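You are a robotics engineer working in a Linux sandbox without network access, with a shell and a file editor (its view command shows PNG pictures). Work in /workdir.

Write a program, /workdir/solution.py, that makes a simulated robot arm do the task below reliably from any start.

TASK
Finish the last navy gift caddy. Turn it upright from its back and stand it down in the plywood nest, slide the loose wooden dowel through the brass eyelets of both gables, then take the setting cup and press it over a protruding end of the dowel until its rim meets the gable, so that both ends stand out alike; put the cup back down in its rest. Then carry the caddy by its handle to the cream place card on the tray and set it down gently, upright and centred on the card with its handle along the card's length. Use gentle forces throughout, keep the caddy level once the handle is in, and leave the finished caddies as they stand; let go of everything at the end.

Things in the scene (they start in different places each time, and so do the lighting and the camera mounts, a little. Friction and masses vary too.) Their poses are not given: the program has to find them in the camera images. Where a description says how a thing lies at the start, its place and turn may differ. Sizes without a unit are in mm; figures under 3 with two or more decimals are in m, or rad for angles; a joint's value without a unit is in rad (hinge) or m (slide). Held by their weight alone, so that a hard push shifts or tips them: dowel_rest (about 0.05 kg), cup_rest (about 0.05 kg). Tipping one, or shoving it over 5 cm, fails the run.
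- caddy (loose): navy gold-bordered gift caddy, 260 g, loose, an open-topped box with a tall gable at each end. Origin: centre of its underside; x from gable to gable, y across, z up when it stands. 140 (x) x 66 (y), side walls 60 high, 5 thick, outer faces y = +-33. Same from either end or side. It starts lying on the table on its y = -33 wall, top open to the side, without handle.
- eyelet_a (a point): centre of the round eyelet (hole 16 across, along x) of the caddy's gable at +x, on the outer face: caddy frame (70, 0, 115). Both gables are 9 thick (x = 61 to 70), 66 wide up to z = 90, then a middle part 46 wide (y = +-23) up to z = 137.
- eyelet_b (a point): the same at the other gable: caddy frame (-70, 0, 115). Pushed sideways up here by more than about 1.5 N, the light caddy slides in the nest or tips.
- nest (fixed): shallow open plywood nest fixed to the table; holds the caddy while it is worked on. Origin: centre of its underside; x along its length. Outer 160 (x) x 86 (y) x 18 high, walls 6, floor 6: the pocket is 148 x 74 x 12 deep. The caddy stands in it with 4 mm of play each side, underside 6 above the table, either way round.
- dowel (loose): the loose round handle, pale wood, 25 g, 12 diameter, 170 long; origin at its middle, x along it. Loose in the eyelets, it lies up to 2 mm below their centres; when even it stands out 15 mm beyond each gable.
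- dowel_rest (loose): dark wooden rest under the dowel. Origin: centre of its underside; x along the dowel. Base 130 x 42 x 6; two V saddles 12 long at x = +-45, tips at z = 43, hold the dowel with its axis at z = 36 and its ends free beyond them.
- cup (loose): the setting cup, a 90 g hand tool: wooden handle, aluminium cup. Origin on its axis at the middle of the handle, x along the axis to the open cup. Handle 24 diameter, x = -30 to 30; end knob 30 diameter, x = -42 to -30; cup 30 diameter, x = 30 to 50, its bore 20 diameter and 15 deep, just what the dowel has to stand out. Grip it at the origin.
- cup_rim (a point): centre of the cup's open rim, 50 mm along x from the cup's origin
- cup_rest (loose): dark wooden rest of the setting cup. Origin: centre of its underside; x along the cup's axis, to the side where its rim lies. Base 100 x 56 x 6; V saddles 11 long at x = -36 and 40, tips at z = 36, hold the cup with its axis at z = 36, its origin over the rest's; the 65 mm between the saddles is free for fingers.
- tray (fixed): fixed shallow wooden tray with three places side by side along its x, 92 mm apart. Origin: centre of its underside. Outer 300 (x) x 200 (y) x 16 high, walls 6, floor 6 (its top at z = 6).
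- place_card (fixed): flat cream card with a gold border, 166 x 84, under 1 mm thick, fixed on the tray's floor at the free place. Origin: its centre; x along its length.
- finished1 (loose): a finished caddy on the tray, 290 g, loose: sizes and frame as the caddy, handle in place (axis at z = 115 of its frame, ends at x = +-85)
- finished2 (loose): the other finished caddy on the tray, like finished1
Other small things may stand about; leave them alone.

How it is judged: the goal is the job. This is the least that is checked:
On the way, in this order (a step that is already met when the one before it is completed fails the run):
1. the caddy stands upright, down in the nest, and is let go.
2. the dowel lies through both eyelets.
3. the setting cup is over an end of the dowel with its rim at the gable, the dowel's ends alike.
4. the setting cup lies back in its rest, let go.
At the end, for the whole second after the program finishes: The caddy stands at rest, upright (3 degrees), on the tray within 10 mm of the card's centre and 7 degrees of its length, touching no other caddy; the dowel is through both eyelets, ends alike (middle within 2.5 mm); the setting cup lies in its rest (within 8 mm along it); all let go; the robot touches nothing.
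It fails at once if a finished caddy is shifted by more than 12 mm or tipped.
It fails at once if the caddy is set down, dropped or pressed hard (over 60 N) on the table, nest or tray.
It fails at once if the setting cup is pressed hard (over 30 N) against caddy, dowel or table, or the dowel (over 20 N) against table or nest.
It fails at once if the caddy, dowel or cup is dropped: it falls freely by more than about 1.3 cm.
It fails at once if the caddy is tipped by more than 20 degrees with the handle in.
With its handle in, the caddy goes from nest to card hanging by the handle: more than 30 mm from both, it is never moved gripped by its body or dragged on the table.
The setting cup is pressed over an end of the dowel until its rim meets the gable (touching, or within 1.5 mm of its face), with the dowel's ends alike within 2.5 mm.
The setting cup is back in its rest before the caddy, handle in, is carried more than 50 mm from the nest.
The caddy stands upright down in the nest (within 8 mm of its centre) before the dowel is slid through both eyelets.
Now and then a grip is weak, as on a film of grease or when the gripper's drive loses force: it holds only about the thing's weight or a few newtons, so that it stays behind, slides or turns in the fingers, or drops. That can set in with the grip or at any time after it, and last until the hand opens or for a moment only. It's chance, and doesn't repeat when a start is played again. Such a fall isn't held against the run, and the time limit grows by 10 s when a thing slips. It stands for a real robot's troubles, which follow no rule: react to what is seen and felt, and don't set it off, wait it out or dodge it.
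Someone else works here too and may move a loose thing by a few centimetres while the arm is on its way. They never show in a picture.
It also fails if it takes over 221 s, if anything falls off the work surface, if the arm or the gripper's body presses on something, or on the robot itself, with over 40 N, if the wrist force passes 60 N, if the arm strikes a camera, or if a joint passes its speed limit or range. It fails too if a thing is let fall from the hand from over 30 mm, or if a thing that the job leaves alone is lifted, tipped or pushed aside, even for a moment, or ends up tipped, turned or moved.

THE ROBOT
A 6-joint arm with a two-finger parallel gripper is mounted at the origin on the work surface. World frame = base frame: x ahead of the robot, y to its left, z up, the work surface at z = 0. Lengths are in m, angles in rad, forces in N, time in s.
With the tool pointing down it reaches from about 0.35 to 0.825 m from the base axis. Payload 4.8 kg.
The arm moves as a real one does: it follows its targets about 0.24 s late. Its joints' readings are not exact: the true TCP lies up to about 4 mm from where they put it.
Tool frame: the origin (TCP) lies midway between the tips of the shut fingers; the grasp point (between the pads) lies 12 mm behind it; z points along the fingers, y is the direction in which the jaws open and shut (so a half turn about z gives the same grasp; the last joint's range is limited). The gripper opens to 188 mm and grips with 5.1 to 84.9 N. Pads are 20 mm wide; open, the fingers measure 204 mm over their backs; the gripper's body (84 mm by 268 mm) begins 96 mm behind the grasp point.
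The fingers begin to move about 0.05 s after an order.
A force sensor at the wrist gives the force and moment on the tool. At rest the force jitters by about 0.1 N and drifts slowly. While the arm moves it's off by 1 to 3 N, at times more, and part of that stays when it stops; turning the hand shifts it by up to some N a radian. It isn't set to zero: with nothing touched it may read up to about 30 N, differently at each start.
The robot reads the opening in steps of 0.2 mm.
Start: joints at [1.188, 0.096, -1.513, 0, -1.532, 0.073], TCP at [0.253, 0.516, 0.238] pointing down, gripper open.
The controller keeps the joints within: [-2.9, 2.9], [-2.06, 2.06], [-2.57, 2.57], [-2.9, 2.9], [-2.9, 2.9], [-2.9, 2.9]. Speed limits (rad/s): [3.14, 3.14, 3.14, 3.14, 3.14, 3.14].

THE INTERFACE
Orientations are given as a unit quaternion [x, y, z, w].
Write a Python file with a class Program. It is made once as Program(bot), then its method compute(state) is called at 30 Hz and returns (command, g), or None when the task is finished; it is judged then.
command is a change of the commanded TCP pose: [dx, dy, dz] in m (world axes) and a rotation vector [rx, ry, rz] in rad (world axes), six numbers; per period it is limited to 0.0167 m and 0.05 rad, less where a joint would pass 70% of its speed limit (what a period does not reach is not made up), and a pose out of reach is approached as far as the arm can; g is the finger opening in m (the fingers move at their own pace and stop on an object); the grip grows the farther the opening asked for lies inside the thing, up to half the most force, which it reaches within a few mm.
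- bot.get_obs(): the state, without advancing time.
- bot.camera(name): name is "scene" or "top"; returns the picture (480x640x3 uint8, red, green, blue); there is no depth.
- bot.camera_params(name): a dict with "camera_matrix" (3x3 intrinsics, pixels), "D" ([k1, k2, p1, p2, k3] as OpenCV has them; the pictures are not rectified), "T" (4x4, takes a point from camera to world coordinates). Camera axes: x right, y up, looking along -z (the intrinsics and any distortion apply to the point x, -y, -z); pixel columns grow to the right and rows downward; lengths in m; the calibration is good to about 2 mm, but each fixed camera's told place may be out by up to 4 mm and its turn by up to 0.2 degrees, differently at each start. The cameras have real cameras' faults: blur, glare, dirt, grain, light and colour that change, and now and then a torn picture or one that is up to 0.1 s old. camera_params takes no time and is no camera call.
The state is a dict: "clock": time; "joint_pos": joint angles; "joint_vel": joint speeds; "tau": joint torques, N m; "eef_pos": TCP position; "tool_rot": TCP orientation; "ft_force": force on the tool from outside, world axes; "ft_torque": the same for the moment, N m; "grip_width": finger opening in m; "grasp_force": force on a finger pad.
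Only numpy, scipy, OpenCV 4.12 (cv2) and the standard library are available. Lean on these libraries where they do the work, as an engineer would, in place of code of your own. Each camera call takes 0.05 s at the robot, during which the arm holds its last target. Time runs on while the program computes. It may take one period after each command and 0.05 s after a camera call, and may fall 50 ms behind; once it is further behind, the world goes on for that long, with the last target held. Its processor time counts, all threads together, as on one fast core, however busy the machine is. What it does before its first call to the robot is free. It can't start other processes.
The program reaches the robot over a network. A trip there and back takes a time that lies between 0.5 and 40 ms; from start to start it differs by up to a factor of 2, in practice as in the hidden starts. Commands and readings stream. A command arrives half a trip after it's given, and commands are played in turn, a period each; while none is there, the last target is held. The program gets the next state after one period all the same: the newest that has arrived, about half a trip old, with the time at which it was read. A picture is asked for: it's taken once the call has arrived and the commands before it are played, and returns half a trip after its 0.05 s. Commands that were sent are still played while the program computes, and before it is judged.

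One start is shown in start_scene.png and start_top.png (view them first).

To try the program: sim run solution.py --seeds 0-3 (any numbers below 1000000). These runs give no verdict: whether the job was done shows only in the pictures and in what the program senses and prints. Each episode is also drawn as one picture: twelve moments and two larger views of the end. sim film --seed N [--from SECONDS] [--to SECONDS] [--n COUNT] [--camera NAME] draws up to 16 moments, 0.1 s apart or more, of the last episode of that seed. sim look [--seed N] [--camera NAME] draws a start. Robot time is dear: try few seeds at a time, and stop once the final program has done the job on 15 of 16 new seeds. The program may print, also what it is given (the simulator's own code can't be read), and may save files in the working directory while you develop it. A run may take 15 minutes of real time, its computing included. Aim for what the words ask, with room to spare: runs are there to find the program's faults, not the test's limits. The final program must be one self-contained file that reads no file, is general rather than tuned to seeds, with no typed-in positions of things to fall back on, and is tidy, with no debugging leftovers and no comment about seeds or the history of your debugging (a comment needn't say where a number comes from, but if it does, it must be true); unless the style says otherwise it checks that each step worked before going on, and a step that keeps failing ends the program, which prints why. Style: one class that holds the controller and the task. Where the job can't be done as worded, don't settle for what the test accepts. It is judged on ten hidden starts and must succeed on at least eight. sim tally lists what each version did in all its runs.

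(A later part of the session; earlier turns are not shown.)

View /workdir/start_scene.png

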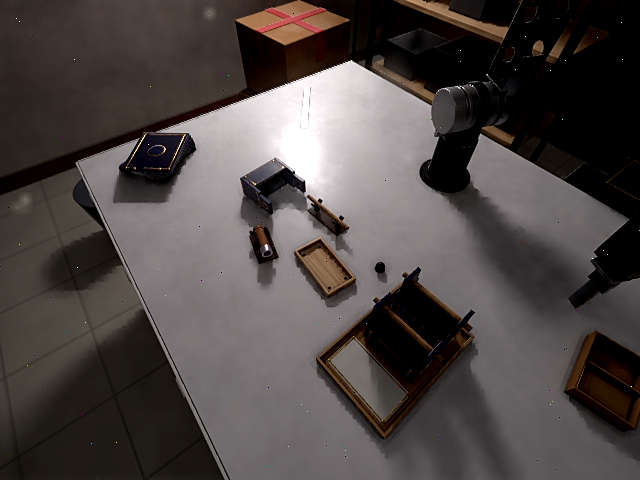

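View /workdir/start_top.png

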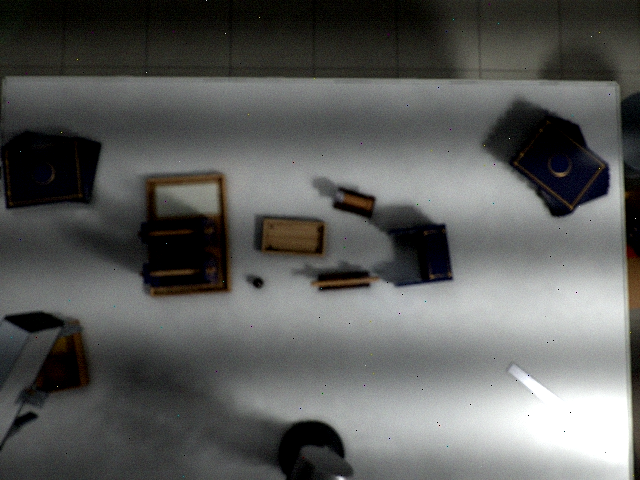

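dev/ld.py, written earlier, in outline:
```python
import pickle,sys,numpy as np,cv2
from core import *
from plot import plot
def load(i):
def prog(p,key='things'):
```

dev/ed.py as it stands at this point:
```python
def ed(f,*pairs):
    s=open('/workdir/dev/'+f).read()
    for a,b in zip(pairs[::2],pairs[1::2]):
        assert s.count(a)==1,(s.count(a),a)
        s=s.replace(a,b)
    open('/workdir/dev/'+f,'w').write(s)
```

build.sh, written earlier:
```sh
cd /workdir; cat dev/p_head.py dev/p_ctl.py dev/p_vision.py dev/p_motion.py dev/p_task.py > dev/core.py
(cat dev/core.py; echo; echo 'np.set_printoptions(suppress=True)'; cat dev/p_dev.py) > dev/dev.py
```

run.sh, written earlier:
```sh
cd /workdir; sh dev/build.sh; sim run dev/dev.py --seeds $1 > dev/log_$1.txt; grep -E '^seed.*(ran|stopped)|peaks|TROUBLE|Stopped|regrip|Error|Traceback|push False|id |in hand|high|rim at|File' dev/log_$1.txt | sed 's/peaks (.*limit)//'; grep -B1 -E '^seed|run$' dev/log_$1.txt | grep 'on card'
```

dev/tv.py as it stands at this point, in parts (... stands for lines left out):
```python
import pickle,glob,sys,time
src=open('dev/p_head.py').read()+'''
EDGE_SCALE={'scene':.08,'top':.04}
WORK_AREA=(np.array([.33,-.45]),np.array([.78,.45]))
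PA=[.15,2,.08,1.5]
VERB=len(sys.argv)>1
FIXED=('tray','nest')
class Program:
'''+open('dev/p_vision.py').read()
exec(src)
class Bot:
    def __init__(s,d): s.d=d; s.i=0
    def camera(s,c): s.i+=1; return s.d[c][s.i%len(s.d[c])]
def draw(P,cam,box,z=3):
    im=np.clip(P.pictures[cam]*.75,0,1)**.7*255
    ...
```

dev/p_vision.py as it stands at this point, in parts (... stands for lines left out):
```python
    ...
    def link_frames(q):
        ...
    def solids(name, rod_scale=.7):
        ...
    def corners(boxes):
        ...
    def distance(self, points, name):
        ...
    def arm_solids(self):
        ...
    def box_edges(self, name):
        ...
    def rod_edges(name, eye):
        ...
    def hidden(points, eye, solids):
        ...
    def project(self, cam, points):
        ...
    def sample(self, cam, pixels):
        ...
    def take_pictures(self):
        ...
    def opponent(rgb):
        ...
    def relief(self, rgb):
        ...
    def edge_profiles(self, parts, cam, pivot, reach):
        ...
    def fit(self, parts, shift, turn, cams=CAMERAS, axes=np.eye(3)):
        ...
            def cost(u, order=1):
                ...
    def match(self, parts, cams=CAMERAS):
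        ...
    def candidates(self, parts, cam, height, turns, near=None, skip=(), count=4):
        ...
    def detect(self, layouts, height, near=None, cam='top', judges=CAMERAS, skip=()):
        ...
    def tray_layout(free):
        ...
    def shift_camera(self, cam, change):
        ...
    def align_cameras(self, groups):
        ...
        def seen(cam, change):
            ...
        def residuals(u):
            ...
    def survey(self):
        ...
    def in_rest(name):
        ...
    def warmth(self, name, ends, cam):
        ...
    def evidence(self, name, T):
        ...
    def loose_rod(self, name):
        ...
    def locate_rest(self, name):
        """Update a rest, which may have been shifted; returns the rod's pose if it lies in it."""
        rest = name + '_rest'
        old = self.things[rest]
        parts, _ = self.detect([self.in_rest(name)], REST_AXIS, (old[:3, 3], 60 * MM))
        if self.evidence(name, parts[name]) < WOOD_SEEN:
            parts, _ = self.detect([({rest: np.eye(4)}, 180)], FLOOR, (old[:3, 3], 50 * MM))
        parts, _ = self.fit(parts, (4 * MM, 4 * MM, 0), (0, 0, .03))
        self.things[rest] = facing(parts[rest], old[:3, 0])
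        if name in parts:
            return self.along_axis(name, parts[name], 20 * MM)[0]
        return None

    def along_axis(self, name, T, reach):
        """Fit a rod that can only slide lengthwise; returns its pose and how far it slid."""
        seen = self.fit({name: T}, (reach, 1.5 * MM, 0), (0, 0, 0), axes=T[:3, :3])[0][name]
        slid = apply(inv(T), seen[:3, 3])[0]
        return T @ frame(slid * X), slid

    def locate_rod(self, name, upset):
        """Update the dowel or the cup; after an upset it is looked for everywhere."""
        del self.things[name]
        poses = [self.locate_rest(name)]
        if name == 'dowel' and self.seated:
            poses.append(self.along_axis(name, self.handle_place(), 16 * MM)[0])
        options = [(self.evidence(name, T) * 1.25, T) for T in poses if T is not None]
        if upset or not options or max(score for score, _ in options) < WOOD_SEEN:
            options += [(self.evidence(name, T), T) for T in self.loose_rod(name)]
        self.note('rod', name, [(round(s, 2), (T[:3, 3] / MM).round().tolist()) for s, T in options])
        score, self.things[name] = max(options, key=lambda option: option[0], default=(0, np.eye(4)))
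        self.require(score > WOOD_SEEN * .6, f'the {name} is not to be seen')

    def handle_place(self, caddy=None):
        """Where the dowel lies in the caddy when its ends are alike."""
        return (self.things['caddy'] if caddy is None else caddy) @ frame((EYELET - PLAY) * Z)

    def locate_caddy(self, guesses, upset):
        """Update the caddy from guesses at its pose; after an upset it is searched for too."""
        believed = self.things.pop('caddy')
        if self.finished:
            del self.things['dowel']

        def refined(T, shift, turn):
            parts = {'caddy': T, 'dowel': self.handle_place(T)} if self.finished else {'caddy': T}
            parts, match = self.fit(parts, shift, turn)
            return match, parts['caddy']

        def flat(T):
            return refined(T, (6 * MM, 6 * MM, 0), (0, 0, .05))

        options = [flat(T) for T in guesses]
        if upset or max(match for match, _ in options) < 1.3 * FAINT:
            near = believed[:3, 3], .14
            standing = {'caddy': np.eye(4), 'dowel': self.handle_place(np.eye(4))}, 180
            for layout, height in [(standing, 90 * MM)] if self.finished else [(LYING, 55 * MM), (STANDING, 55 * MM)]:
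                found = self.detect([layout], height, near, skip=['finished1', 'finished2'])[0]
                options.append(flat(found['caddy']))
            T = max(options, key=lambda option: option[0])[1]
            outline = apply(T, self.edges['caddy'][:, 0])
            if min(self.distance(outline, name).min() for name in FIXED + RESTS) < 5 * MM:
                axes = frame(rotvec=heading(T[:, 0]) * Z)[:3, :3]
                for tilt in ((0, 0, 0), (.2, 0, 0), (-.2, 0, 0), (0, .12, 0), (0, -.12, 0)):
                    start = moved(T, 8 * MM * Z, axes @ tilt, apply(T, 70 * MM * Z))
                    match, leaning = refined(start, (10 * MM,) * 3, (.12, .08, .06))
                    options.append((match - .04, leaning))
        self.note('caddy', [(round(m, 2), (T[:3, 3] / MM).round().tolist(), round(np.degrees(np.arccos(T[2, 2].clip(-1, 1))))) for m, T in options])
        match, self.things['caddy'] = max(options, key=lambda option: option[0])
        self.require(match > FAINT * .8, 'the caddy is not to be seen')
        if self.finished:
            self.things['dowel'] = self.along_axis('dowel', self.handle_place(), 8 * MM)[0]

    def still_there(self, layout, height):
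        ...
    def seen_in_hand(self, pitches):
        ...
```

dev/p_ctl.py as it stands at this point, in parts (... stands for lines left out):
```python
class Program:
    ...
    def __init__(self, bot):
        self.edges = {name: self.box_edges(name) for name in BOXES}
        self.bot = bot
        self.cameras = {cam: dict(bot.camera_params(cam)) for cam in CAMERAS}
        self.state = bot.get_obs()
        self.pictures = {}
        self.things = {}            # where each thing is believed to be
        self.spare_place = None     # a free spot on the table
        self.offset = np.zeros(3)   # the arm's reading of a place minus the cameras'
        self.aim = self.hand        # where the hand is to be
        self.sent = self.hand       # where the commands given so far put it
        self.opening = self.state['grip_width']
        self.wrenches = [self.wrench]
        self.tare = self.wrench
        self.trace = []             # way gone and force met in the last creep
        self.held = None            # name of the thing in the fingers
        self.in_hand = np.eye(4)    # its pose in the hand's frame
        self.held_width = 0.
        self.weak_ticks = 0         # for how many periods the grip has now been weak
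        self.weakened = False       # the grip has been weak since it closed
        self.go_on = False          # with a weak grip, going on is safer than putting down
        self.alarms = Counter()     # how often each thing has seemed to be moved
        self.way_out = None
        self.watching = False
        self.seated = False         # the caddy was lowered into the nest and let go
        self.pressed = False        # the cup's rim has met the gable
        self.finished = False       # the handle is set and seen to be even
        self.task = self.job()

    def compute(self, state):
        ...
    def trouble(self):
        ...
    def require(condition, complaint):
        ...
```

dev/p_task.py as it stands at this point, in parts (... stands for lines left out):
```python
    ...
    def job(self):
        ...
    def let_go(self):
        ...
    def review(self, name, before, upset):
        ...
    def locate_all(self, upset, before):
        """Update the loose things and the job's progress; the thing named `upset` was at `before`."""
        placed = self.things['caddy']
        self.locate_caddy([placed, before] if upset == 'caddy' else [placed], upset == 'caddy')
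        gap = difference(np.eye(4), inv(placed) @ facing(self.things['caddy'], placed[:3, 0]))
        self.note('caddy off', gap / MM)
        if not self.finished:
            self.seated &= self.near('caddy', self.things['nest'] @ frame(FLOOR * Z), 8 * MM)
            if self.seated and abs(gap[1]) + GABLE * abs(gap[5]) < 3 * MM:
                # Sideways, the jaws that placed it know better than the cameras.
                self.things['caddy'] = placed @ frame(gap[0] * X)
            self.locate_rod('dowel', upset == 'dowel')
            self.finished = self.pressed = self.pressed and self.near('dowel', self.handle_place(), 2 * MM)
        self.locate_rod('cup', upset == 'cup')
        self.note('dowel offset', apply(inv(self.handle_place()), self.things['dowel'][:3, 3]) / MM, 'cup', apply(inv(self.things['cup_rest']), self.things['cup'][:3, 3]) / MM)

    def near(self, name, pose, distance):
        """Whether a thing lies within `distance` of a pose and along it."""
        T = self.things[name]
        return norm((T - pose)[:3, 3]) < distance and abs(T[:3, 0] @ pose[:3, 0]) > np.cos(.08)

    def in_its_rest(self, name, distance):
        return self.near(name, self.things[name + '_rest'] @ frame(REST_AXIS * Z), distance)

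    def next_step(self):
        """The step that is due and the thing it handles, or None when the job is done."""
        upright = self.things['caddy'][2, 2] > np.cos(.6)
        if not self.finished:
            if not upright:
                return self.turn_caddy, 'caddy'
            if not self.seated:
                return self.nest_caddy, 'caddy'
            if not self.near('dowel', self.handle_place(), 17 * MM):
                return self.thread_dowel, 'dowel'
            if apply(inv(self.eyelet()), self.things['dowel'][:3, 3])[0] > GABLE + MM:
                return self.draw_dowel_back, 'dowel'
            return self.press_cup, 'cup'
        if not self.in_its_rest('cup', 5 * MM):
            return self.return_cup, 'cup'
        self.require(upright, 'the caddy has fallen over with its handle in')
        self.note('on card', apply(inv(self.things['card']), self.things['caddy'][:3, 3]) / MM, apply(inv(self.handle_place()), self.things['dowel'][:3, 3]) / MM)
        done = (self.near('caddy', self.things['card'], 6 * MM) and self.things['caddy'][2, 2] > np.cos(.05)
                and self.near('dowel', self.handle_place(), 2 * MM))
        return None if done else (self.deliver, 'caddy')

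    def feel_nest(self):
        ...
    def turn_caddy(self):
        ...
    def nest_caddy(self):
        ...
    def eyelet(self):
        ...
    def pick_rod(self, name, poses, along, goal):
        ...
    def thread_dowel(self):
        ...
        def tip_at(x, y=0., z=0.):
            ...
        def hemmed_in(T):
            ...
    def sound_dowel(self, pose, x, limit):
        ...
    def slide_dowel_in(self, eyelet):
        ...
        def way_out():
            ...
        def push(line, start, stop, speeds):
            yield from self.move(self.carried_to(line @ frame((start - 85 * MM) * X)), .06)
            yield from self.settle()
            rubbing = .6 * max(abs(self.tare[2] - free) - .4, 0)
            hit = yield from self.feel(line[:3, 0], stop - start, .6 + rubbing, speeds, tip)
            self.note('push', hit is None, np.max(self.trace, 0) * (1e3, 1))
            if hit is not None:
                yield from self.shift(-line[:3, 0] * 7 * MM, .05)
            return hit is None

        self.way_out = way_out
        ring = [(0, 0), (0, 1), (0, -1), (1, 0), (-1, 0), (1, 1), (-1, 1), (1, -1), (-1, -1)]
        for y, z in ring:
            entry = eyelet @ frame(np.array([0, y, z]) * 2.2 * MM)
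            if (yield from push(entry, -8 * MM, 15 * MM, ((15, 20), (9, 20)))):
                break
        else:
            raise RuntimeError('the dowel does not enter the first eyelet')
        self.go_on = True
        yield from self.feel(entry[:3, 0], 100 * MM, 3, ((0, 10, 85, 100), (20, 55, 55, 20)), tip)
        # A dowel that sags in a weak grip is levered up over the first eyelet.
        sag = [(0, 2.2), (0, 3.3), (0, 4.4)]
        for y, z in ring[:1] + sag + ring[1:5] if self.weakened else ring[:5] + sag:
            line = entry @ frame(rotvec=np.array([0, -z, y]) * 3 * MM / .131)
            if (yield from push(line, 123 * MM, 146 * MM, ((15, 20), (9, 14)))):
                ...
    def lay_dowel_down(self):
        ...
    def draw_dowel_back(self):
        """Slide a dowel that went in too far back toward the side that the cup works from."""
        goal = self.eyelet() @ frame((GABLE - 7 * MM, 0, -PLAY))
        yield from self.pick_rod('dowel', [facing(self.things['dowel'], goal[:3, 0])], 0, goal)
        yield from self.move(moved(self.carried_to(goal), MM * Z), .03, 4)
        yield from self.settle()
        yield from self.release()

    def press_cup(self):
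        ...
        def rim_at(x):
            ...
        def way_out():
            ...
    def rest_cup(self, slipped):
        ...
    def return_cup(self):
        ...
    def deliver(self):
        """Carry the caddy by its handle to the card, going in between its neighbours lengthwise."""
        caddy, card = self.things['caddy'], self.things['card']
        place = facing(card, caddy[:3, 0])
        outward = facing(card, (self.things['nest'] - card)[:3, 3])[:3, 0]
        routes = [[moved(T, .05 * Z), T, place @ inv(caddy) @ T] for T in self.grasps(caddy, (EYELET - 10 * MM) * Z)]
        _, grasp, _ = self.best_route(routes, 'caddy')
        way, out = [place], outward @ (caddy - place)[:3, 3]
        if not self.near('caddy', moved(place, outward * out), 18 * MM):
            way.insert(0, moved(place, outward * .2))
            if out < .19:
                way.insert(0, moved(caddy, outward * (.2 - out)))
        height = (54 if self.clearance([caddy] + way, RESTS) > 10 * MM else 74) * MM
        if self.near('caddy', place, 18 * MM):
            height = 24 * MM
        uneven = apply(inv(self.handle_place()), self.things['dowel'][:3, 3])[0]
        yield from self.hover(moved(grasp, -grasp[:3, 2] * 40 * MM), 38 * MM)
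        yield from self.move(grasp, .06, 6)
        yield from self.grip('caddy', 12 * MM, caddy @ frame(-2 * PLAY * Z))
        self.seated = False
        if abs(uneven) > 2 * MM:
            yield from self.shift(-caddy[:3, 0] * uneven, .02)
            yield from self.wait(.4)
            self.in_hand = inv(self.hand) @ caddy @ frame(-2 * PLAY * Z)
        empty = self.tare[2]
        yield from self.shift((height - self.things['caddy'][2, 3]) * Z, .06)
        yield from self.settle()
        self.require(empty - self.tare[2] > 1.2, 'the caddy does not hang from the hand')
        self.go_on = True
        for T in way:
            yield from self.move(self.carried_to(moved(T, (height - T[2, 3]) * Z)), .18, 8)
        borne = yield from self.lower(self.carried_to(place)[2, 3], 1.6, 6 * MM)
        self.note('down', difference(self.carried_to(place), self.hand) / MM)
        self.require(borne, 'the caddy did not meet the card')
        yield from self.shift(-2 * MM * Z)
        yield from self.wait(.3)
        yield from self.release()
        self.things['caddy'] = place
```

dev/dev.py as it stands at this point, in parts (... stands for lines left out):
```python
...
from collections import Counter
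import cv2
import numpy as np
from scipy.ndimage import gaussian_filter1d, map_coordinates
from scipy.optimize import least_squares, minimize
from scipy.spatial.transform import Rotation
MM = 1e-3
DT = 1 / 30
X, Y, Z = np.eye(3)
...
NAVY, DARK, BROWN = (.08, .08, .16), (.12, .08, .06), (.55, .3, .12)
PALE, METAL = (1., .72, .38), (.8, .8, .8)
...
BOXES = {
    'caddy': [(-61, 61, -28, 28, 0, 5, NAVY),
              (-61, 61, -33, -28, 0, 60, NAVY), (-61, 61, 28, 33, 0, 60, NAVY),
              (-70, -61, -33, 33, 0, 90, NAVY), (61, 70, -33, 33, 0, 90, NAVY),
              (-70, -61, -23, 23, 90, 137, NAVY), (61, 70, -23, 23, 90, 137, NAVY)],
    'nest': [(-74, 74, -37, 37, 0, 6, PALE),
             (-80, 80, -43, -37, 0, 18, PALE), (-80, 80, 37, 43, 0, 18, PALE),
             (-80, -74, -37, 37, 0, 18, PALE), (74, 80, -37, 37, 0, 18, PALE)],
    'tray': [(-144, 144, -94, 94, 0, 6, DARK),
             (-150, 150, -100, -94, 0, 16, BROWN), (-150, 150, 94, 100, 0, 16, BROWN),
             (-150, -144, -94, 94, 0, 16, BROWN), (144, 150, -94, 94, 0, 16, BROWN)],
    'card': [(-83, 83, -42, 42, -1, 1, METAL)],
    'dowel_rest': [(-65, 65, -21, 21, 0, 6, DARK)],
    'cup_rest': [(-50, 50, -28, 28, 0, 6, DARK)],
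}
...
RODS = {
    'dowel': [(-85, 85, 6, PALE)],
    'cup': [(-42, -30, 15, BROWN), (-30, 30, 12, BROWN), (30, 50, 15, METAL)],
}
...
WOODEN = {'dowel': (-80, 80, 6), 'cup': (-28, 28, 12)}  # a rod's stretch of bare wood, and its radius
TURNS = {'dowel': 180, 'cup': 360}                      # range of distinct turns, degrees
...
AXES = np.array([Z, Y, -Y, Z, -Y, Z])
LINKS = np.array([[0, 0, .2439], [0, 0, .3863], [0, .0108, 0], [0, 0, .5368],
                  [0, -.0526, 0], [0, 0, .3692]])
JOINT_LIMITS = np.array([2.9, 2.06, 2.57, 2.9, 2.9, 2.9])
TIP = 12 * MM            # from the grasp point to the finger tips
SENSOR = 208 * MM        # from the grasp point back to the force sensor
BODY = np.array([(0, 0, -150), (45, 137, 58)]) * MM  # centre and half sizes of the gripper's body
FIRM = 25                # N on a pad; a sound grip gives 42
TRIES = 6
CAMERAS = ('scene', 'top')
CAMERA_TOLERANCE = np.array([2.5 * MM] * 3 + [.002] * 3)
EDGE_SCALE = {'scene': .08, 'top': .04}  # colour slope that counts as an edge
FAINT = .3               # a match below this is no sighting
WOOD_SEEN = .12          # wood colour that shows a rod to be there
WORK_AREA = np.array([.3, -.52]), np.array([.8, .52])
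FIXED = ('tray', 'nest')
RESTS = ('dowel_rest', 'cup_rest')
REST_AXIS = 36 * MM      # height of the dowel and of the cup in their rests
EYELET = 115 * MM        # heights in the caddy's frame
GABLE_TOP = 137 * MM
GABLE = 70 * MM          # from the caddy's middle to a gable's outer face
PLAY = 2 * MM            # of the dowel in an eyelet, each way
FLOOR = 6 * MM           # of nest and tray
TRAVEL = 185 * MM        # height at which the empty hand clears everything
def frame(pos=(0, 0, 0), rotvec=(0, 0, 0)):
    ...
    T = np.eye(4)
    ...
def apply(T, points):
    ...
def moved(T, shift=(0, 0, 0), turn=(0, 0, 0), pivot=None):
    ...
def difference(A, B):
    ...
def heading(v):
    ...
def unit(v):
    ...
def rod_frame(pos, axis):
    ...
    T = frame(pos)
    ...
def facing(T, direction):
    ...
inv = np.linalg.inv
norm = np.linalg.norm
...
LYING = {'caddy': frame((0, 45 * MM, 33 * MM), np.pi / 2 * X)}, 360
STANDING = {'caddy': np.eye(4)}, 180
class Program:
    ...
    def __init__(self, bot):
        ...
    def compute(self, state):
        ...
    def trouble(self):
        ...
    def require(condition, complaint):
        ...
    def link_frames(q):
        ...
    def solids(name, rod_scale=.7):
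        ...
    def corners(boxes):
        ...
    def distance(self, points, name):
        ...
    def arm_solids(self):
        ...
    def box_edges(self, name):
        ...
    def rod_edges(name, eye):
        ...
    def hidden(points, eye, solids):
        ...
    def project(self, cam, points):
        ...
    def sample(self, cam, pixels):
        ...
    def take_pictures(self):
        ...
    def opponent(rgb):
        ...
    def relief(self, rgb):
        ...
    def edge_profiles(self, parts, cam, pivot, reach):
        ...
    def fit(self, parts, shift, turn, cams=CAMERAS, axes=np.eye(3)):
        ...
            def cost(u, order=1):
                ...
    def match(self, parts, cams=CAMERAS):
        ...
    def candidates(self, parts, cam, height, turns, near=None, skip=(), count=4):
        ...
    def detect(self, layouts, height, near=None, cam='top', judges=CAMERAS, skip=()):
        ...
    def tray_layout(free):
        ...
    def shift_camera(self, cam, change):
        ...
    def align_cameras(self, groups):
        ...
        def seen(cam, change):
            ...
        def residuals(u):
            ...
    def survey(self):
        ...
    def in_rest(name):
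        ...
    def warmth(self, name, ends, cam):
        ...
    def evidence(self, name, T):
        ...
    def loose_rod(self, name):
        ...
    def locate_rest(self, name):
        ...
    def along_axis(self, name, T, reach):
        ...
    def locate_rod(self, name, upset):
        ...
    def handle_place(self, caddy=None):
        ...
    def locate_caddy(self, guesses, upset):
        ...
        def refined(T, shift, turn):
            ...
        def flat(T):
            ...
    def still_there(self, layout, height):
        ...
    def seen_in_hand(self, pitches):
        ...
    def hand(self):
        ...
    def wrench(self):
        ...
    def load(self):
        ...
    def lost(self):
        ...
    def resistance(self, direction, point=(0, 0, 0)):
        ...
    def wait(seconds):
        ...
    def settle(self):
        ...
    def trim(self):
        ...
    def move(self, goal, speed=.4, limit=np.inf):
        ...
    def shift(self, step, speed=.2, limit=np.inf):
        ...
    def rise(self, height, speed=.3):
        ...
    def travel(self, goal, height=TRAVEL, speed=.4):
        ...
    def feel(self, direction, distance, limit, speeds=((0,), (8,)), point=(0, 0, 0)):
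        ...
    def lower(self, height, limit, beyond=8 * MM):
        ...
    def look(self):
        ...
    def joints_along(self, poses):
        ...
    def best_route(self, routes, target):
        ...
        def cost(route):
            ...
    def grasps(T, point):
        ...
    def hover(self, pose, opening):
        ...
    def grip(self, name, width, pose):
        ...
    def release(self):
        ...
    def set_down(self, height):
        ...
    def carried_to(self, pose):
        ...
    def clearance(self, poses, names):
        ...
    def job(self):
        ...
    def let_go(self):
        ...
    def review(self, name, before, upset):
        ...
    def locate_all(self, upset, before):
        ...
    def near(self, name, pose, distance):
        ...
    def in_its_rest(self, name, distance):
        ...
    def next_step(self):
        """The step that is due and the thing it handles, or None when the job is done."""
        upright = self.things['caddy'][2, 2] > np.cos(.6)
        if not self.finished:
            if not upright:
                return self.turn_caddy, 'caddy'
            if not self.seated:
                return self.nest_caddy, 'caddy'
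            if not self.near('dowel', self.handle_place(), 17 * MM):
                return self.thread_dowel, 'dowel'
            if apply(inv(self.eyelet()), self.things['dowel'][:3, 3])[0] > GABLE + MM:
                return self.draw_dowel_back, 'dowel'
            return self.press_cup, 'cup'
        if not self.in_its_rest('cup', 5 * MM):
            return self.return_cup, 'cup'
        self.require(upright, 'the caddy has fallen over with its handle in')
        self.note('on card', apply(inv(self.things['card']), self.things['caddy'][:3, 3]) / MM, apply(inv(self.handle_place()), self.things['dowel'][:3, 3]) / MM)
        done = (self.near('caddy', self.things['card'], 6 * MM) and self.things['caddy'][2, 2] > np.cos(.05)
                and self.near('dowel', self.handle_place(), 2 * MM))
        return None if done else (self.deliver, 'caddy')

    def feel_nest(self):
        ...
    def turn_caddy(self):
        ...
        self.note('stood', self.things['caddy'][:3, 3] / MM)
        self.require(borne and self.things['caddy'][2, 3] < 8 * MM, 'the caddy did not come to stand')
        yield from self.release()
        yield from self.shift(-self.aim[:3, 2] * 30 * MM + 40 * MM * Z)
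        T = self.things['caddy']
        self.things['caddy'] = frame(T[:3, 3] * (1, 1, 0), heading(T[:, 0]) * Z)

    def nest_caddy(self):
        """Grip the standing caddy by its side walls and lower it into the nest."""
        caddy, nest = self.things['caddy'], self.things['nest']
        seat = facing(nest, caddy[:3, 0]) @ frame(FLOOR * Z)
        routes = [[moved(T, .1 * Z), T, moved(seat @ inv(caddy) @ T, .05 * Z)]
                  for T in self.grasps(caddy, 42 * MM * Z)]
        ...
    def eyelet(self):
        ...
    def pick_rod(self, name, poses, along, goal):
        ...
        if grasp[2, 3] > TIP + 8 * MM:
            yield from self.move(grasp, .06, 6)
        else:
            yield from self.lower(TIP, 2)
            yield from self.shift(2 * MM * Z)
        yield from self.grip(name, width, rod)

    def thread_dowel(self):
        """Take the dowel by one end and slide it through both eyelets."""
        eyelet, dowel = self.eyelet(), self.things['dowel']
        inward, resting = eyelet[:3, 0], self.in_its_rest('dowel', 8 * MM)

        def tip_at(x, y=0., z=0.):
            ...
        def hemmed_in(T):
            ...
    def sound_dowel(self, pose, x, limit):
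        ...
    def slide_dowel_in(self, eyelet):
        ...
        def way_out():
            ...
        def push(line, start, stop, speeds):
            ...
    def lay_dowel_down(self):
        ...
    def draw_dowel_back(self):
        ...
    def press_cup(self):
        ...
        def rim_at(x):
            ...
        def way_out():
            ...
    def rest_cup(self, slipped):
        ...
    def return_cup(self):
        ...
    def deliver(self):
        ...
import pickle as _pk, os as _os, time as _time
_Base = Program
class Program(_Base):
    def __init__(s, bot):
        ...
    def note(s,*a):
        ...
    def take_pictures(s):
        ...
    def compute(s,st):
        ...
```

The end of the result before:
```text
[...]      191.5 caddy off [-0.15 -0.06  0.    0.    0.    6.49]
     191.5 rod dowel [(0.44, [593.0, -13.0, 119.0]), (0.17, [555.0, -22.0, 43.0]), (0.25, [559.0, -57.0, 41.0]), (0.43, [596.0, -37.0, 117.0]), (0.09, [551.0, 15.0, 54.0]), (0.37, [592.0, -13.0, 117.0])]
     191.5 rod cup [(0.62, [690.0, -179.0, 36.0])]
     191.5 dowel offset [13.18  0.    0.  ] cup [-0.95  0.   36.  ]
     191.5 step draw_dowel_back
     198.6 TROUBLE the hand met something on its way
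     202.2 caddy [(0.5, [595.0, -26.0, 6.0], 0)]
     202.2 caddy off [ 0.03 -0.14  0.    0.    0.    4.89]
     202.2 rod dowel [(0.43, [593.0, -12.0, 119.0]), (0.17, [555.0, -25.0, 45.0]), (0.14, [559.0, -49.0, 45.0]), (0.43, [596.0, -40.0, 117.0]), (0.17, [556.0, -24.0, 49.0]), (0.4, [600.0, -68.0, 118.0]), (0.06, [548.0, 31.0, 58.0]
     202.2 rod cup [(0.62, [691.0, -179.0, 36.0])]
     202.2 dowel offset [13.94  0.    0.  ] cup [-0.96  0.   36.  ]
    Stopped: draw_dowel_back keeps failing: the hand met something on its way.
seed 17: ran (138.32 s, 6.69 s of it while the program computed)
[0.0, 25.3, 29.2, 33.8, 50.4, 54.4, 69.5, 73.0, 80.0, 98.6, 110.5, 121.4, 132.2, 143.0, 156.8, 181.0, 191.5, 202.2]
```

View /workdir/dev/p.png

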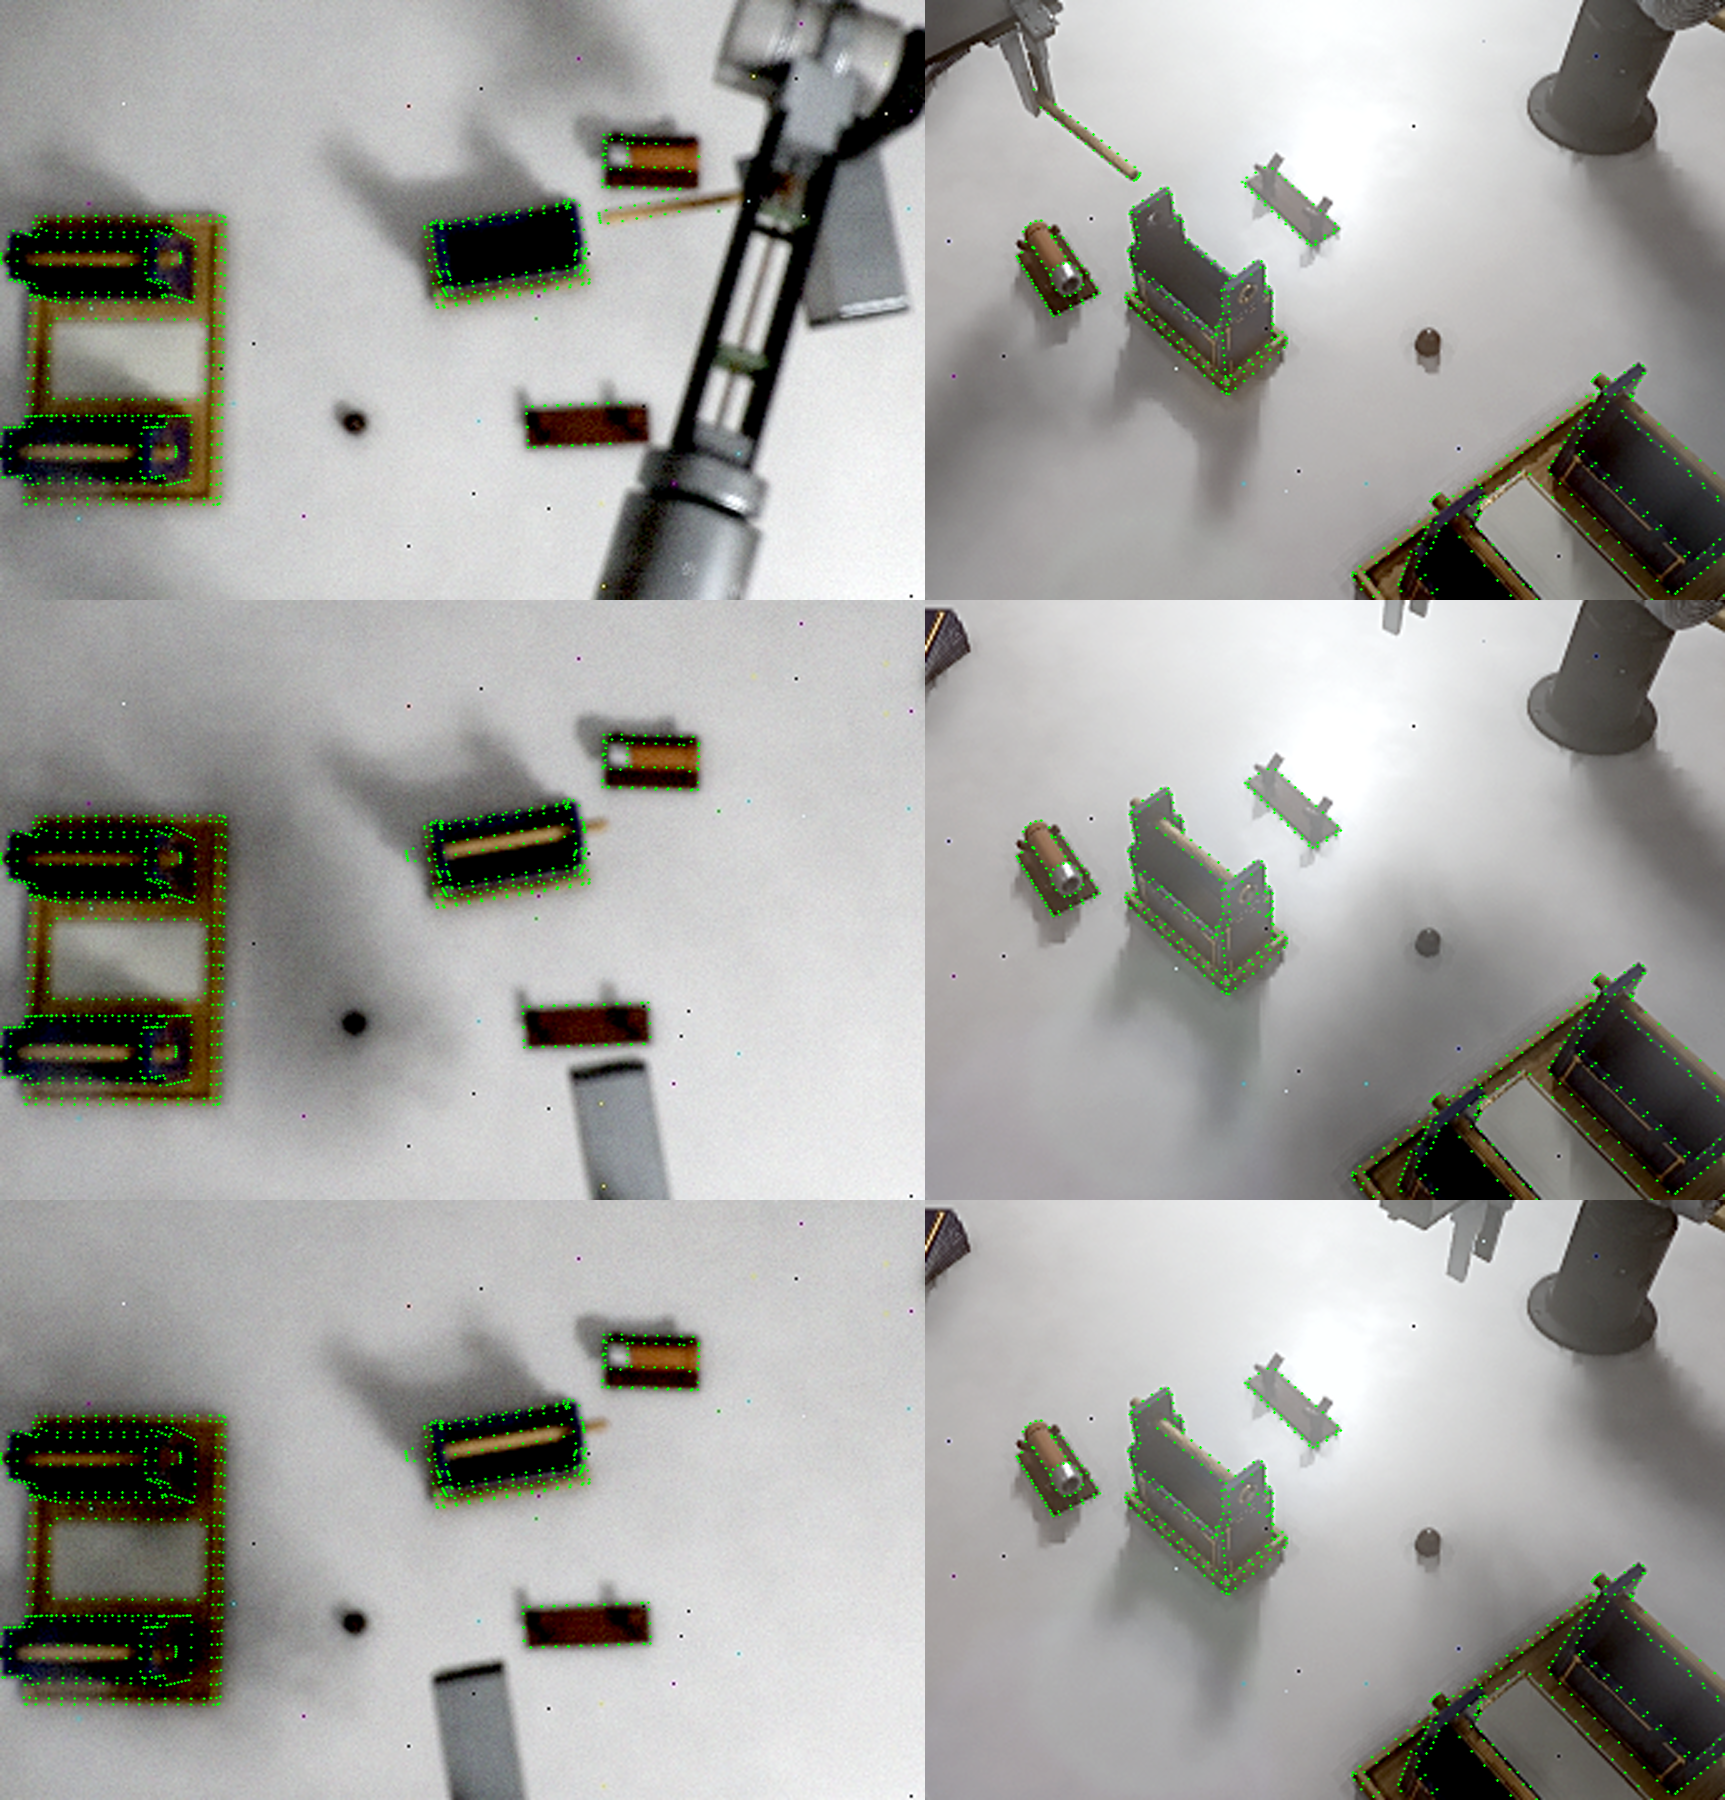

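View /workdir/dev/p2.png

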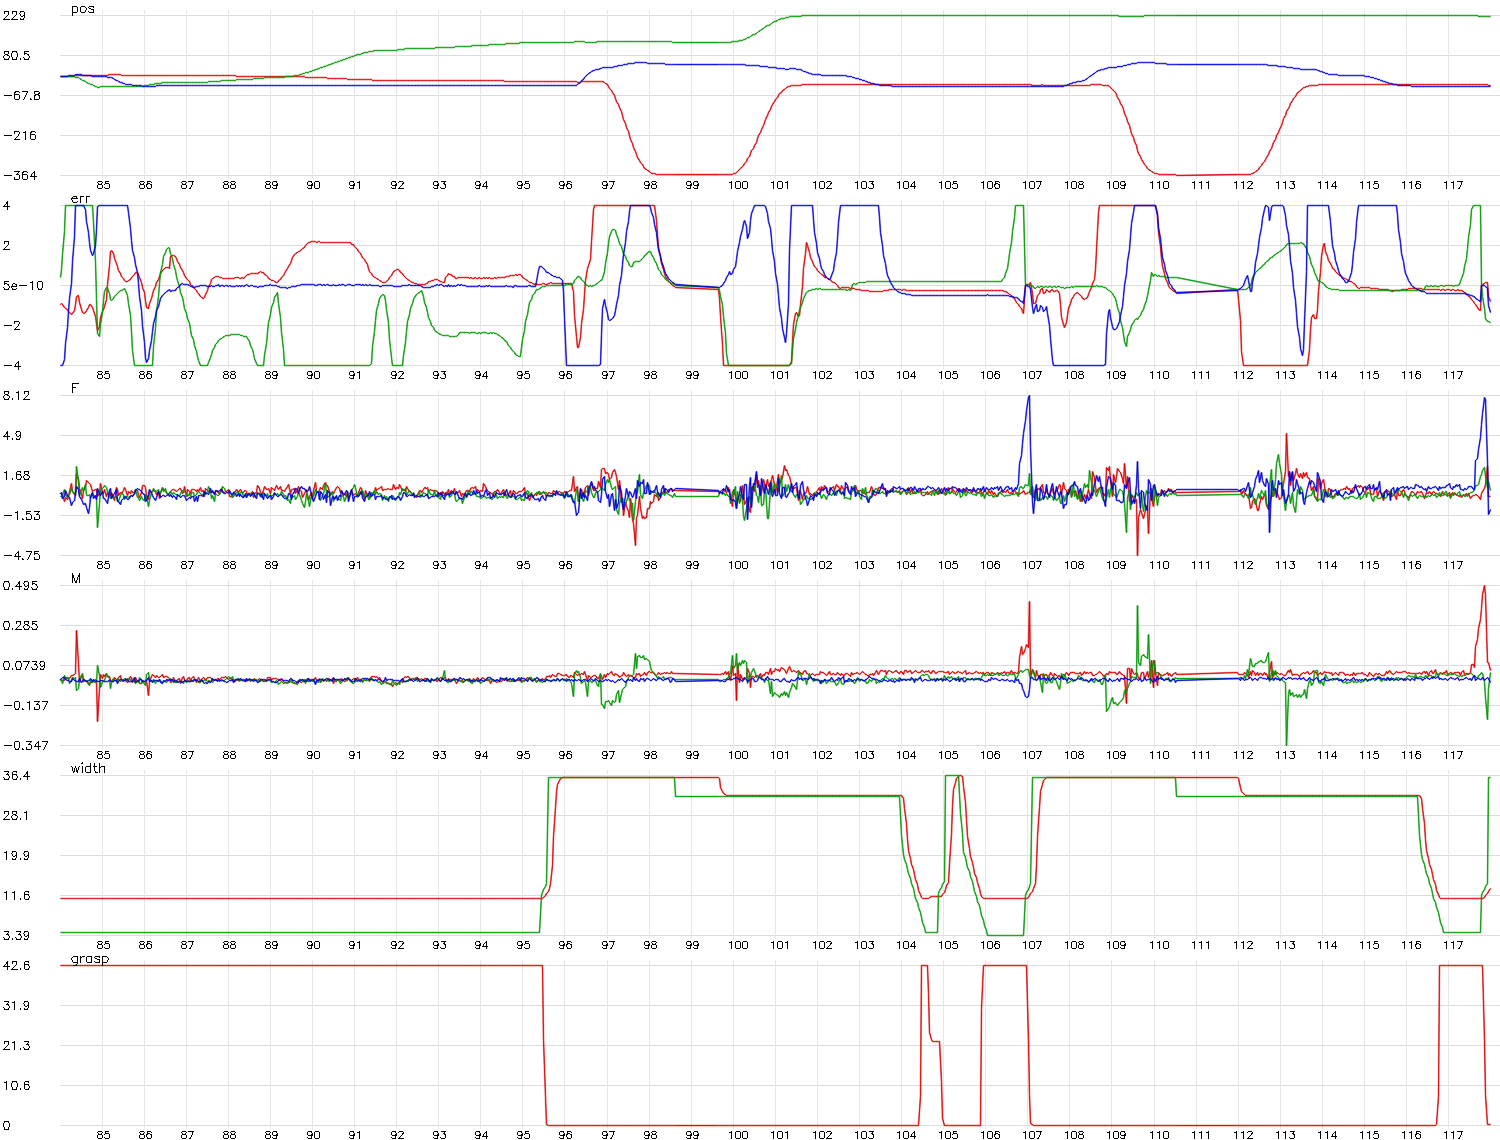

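```bash
cd /workdir/dev; cat > a6.py <<'E'
from ld import *
import glob,re
def slide(self,T,cams=CAMERAS):
    xs=np.arange(-115,116)*MM; pts=apply(T,xs[:,None]*X)
    solids=[(P,self.solids(n)) for n,P in self.things.items() if n!='dowel']+self.arm_solids()
    gain=np.zeros(len(xs))
    for cam in cams:
        eye=self.cameras[cam]['T'][:3,3]
        side=unit(np.cross(T[:3,0],eye-T[:3,3]))*11*MM
        rgb=self.sample(cam,self.project(cam,pts+np.array([0,-1,1])[:,None,None]*side))
        t=rgb[...,0]-rgb[...,2]; t=t[0]-t[1:].mean(0)
        vis=~self.hidden(pts,eye,solids)&(abs(abs(apply(inv(self.things['caddy']),pts)[:,0])-.0655)>.006)
        lvl=np.median(t[abs(xs)<.045])
        gain+=vis*np.clip(t-FR*lvl,-FR*lvl,FR*lvl)
    sc=np.convolve(gain,np.ones(171),'valid')
    return np.argmax(sc)-30,sc
for FR in (.3,):
 for f in sorted(glob.glob('log_*.txt')):
  for line in open(f):
    m=re.match(r'\s+id (\d+)',line)
    if m: i=m.group(1); pics=load(i)[1]; out=i; print()
    m=re.match(r'\s+([\d.]+) dowel offset \[\s*(\S+)\s+(\S+)\s+([^\]\s]+)',line)
    if m and abs(float(m.group(2)))<17 and abs(float(m.group(4)))<1:
      p=min(pics,key=lambda p:abs(p['state']['clock']-float(m.group(1))))
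      if abs(p['state']['clock']-float(m.group(1)))>.3: continue
      P=prog(p); T=P.handle_place()
      print(i,m.group(2),[int(slide(P,T,c)[0]) for c in (CAMERAS,['top'],['scene'])],end=' | ')
E
python3 a6.py
```

```text

64469 -9.64 [-13, -13, -14] | 64469 0.76 [0, 0, -1] | 64469 -0.4 [-3, -5, -2] | 
39313 -11.14 [-14, -13, -15] | 39313 0.19 [1, 1, 0] | 39313 -0.87 [-2, -6, -1] | 
104060 -8.62 [-13, -13, -14] | 104060 1.44 [-3, -6, 7] | 104060 -0.67 [-2, -5, -1] | 
37773 -9.68 [-12, -13, -12] | 37773 0.49 [-1, 0, -2] | 37773 -0.33 [-5, -5, -3] | 
91927 12.03 [-14, -14, -14] | 91927 12.51 [-14, -14, -14] | 91927 12.89 [-18, -15, -19] | 91927 12.82 [-20, -19, -22] | 91927 13.13 [-14, -14, -14] | 91927 13.18 [-14, -14, -14] | 91927 13.94 [-18, -17, -20] | 
211987 -10.34 [-13, -14, -13] | 211987 -0.56 [-2, -3, -1] | 211987 -0.23 [-6, -6, -3] | 
89970 -9.42 [-12, -12, -13] | 89970 0.61 [-2, -1, -2] | 89970 -0.55 [-4, -5, -1] | 
67705 -11.34 [-13, -12, -13] | 67705 0.63 [1, 1, 2] | 67705 -0.36 [-5, -5, -3] | 
2930 -8.46 [-11, -13, -11] | 2930 0.34 [-1, -1, 0] | 2930 -0.57 [-3, -6, -1] | 
84321 -11.31 [-15, -13, -16] | 84321 0.19 [0, 0, -1] | 84321 -0.75 [-3, -3, -2] | 
53555 -9.72 [-13, -13, -14] | 53555 1.63 [1, 0, 3] | 53555 -0.63 [-4, -6, -2] | 
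126064 -11.35 [-14, -13, -15] | 126064 -0.33 [-1, -2, 0] | 126064 -0.69 [-2, -6, -2] | 



37773 1.19 [-1, 0, -2] | 37773 -0.82 [-5, -5, -3] |
```

```bash
cd /workdir; python3 - <<'E'
import sys; sys.path.insert(0,'/workdir/dev')
from ed import ed
ed('p_vision.py',
'''        if name in parts:
            return self.along_axis(name, parts[name], 20 * MM)[0]
        return None
''','''        return self.along_axis(name, parts[name], 8 * MM) if name in parts else None
''',
'''        """Fit a rod that can only slide lengthwise; returns its pose and how far it slid."""''','''        """Fit a rod that can only slide lengthwise, by about `reach` at most."""''',
'''        slid = apply(inv(T), seen[:3, 3])[0]
        return T @ frame(slid * X), slid
''','''        slid = apply(inv(T), seen[:3, 3])[0]
        return T @ frame(slid * X) if abs(slid) < 1.5 * reach else T

    def dowel_in_eyelets(self):
        """The dowel's pose if it lies in the eyelets: roughly by its colour, then by its ends."""
        even = self.handle_place()
        xs = np.arange(-115, 116) * MM
        points = apply(even, xs[:, None] * X)
        solids = [(T, self.solids(name)) for name, T in self.things.items()] + self.arm_solids()
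        wooden = np.zeros(len(xs))
        for cam in CAMERAS:
            eye = self.cameras[cam]['T'][:3, 3]
            side = unit(np.cross(even[:3, 0], eye - even[:3, 3])) * 11 * MM
            rgb = self.sample(cam, self.project(cam, np.array([points, points - side, points + side])))
            tints = rgb[..., 0] - rgb[..., 2]
            tint = tints[0] - tints[1:].mean(0)
            level = .3 * abs(np.median(tint[abs(xs) < 45 * MM]))
            seen = ~self.hidden(points, eye, solids) & (abs(abs(xs) - 65.5 * MM) > 6 * MM)
            wooden += seen * np.clip(tint - level, -level, level)
        rough = xs[85 + np.argmax(np.convolve(wooden, np.ones(171), 'valid'))]
        rough -= np.sign(rough) * min(abs(rough), 3 * MM)  # blur makes the longer end look longer still
        return self.along_axis('dowel', even @ frame(rough * X), 4 * MM)
''',
"poses.append(self.along_axis(name, self.handle_place(), 16 * MM)[0])","poses.append(self.dowel_in_eyelets())",
"self.along_axis('dowel', self.handle_place(), 8 * MM)[0]","self.dowel_in_eyelets()")
ed('p_ctl.py',"        self.task = self.job()","        self.jolted = False         # the finished caddy has slipped or knocked on something\n        self.task = self.job()")
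ed('p_task.py',
"self.near('dowel', self.handle_place(), 2 * MM)\n        self.locate_rod","not self.unevenness()\n        self.locate_rod",
"and self.near('dowel', self.handle_place(), 2 * MM))","and not self.unevenness())",
"        placed = self.things['caddy']\n","        placed = self.things['caddy']\n        self.jolted |= self.finished and upset == 'caddy'\n",
"    def in_its_rest(",'''    def unevenness(self):
        """How far the dowel is seen to be off the caddy's middle, or 0 if that is in doubt.

        The cup sets it more finely than the cameras see, so they are heeded sooner after a jolt.
        """
        off = apply(inv(self.handle_place()), self.things['dowel'][:3, 3])
        return 0 if norm(off) < (2 if self.jolted else 4) * MM else np.copysign(norm(off), off[0])

    def in_its_rest(''',
"        uneven = apply(inv(self.handle_place()), self.things['dowel'][:3, 3])[0]\n","        uneven = self.unevenness()\n",
'''        if abs(uneven) > 2 * MM:
            yield from self.shift(-caddy[:3, 0] * uneven, .02)
            yield from self.wait(.4)
            self.in_hand = inv(self.hand) @ caddy @ frame(-2 * PLAY * Z)
''','''        if uneven:
            yield from self.slide_dowel(-caddy[:3, 0] * uneven)
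            self.in_hand = inv(self.hand) @ caddy @ frame(-PLAY * Z)
''',
'''        yield from self.move(moved(self.carried_to(goal), MM * Z), .03, 4)
        yield from self.settle()
        yield from self.release()
''','''        yield from self.slide_dowel((goal - self.things['dowel'])[:3, 3] * (1, 1, 0))
        yield from self.release()

    def slide_dowel(self, step):
        """Lift the held dowel to the middle of its eyelets and slide it along."""
        yield from self.shift(PLAY * Z)
        yield from self.settle()
        hit = yield from self.feel(unit(step), norm(step), 1)
        self.require(hit is None, 'the dowel is stuck in its eyelets')
        yield from self.settle()
''',
"push(line, 123 * MM, 146 * MM,","push(line, 123 * MM, 148 * MM,",
'''            if hit is not None:
                yield from self.shift(-line[:3, 0] * 7 * MM, .05)
            return hit is None
''','''            through = hit is None or self.trace[-1][0] > stop - start - 4 * MM
            if not through:
                yield from self.shift(-line[:3, 0] * 7 * MM, .05)
            return through
''')
E
sh dev/build.sh; cd dev; cat > a7.py <<'E'
from ld import *
import glob,re
for f in sorted(glob.glob('log_*.txt')):
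  for line in open(f):
    m=re.match(r'\s+id (\d+)',line)
    if m: i=m.group(1); pics=load(i)[1]; print('\n',i,end=' ')
    m=re.match(r'\s+([\d.]+) dowel offset \[\s*(\S+)\s+(\S+)\s+([^\]\s]+)',line)
    if m and abs(float(m.group(2)))<17 and abs(float(m.group(4)))<1:
      p=min(pics,key=lambda p:abs(p['state']['clock']-float(m.group(1))))
      if abs(p['state']['clock']-float(m.group(1)))>.3: continue
      P=prog(p); del P.things['dowel']; T=P.handle_place()
      print(m.group(2),'%.1f'%(apply(inv(T),P.dowel_in_eyelets()[:3,3])[0]*1e3),end=' | ')
E
python3 a7.py
```

```text

 64469 -9.64 -9.6 | 0.76 0.7 | -0.4 -0.4 | 
 39313 -11.14 -11.2 | 0.19 0.2 | -0.87 -0.8 | 
 104060 -8.62 -8.6 | 1.44 1.3 | -0.67 -0.6 | 
 37773 -9.68 -9.7 | 0.49 0.3 | -0.33 -0.4 | 
 91927 12.03 -10.6 | 12.51 -10.9 | 12.89 -13.7 | 12.82 -17.6 | 13.13 -10.4 | 13.18 -10.5 | 13.94 -14.0 | 
 211987 -10.34 -10.4 | -0.56 -0.4 | -0.23 -0.3 | 
 89970 -9.42 -9.4 | 0.61 0.5 | -0.55 -0.5 | 
 67705 -11.34 -11.3 | 0.63 0.5 | -0.36 -0.4 | 
 2930 -8.46 -8.4 | 0.34 0.3 | -0.57 -0.6 | 
 84321 -11.31 -11.4 | 0.19 0.2 | -0.75 -0.6 | 
 53555 -9.72 -9.7 | 1.63 1.4 | -0.63 -0.6 | 
 126064 -11.35 -11.3 | -0.33 -0.3 | -0.69 -0.7 | 
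 64469 
 39313 
 104060 
 37773 1.19 0.3 | -0.82 -0.4 |
```

```bash
cd /workdir; cat >> dev/p_dev.py <<'E'

_Dev = Program
class Program(_Dev):
    _since=None; _done=False; _step=None; _until=0
    def note(s,*a):
        if a[0]=='step': s._step=a[1]
        super().note(*a)
    def compute(s,st):
        if not hasattr(s,'_inj'): s._inj=eval(open('/workdir/dev/inject.txt').read()).get(s._id)
        if s._inj and st['clock']<s._until and s._inj[2]=='weak': st=dict(st,grasp_force=5.)
        r=super().compute(st)
        if s._inj and r is not None:
            s._since=(s._since or st['clock']) if s.held else None
            if not s._done and s._step==s._inj[0] and s._since and st['clock']-s._since>s._inj[1]:
                s._done=True; s._until=st['clock']+.3; s._w=st['grip_width']; print('%6.1f'%st['clock'],'INJECT',s._inj)
            if st['clock']<s._until and s._inj[2]=='drop': r=(r[0],s._w+.003)
        return r
E
cat > dev/inject.txt <<'E'
{'64469':('deliver',4.6,'drop'),'39313':('nest_caddy',2.5,'drop'),'104060':('thread_dowel',2.6,'drop'),'37773':('press_cup',2.3,'drop')}
E
sed -i 's/TROUBLE|/TROUBLE|INJECT|step |/; s/|in hand|high|rim at//' dev/run.sh; sh dev/run.sh 12-15
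```

```text
seed 12: ran (158.13 s, 8.69 s of it while the program computed)
  : {'wrist_N': 11.02, 'joint_speed': 0.45}
    id 64469
      20.3 step turn_caddy
      29.7 regrip 14.61
      42.3 step nest_caddy
      62.9 step thread_dowel
      92.0 step press_cup
     118.1 step deliver
     129.2 INJECT ('deliver', 4.6, 'drop')
     129.7 TROUBLE the caddy slipped out of the fingers
     133.3 step deliver
seed 13: ran (163.35 s, 18.95 s of it while the program computed)
  : {'wrist_N': 11.22, 'joint_speed': 0.43}; upsets: ['caddy was moved 32 mm at 22.0 s']
    id 39313
      20.1 step turn_caddy
      24.1 TROUBLE the caddy was moved
      28.1 step turn_caddy
      49.7 step nest_caddy
      60.7 INJECT ('nest_caddy', 2.5, 'drop')
      61.1 TROUBLE the caddy slipped out of the fingers
      64.7 step nest_caddy
      81.1 TROUBLE the caddy did not reach the nest's floor
      85.0 step nest_caddy
      99.7 TROUBLE the caddy did not reach the nest's floor
     103.5 step nest_caddy
     118.5 TROUBLE the caddy did not reach the nest's floor
     122.3 step nest_caddy
     137.1 TROUBLE the caddy did not reach the nest's floor
     140.9 step nest_caddy
     155.9 TROUBLE the caddy did not reach the nest's floor
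    Stopped: nest_caddy keeps failing: the caddy did not reach the nest's floor.
seed 14: ran (166.83 s, 9.13 s of it while the program computed)
  : {'wrist_N': 11.19, 'joint_speed': 0.59}
    id 104060
      21.4 step turn_caddy
      42.3 step nest_caddy
      63.8 step thread_dowel
      73.2 INJECT ('thread_dowel', 2.6, 'drop')
      73.3 TROUBLE the grip on the dowel went weak
      76.8 step thread_dowel
     115.3 step press_cup
     142.7 step deliver
seed 15: ran (194.84 s, 18.36 s of it while the program computed)
  : {'wrist_N': 11.61, 'joint_speed': 0.5}
    id 37773
      20.6 step turn_caddy
      41.4 step nest_caddy
      60.1 step thread_dowel
      67.0 regrip 0.68
      90.1 step press_cup
     100.2 INJECT ('press_cup', 2.3, 'drop')
     100.4 TROUBLE the grip on the cup went weak
     104.1 step thread_dowel
     110.5 TROUBLE the fingers missed the dowel
     113.5 step press_cup
     120.6 TROUBLE the fingers missed the cup
     124.3 step thread_dowel
     130.8 TROUBLE the fingers missed the dowel
     133.7 step press_cup
     144.3 TROUBLE the fingers missed the cup
     148.1 step thread_dowel
     154.6 TROUBLE the fingers missed the dowel
     157.5 step press_cup
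     173.8 TROUBLE the cup has shifted in the fingers
     178.5 step press_cup
     185.4 TROUBLE the fingers missed the cup
     188.8 step press_cup
     188.8 TROUBLE the arm cannot reach the cup
    Stopped: press_cup keeps failing: the arm cannot reach the cup.
     156.2 on card [ 0.57 -1.68  0.  ] [ 0.16 -0.    0.  ]
     164.9 on card [0.02 0.16 0.  ] [-0.44  0.    0.  ]
```

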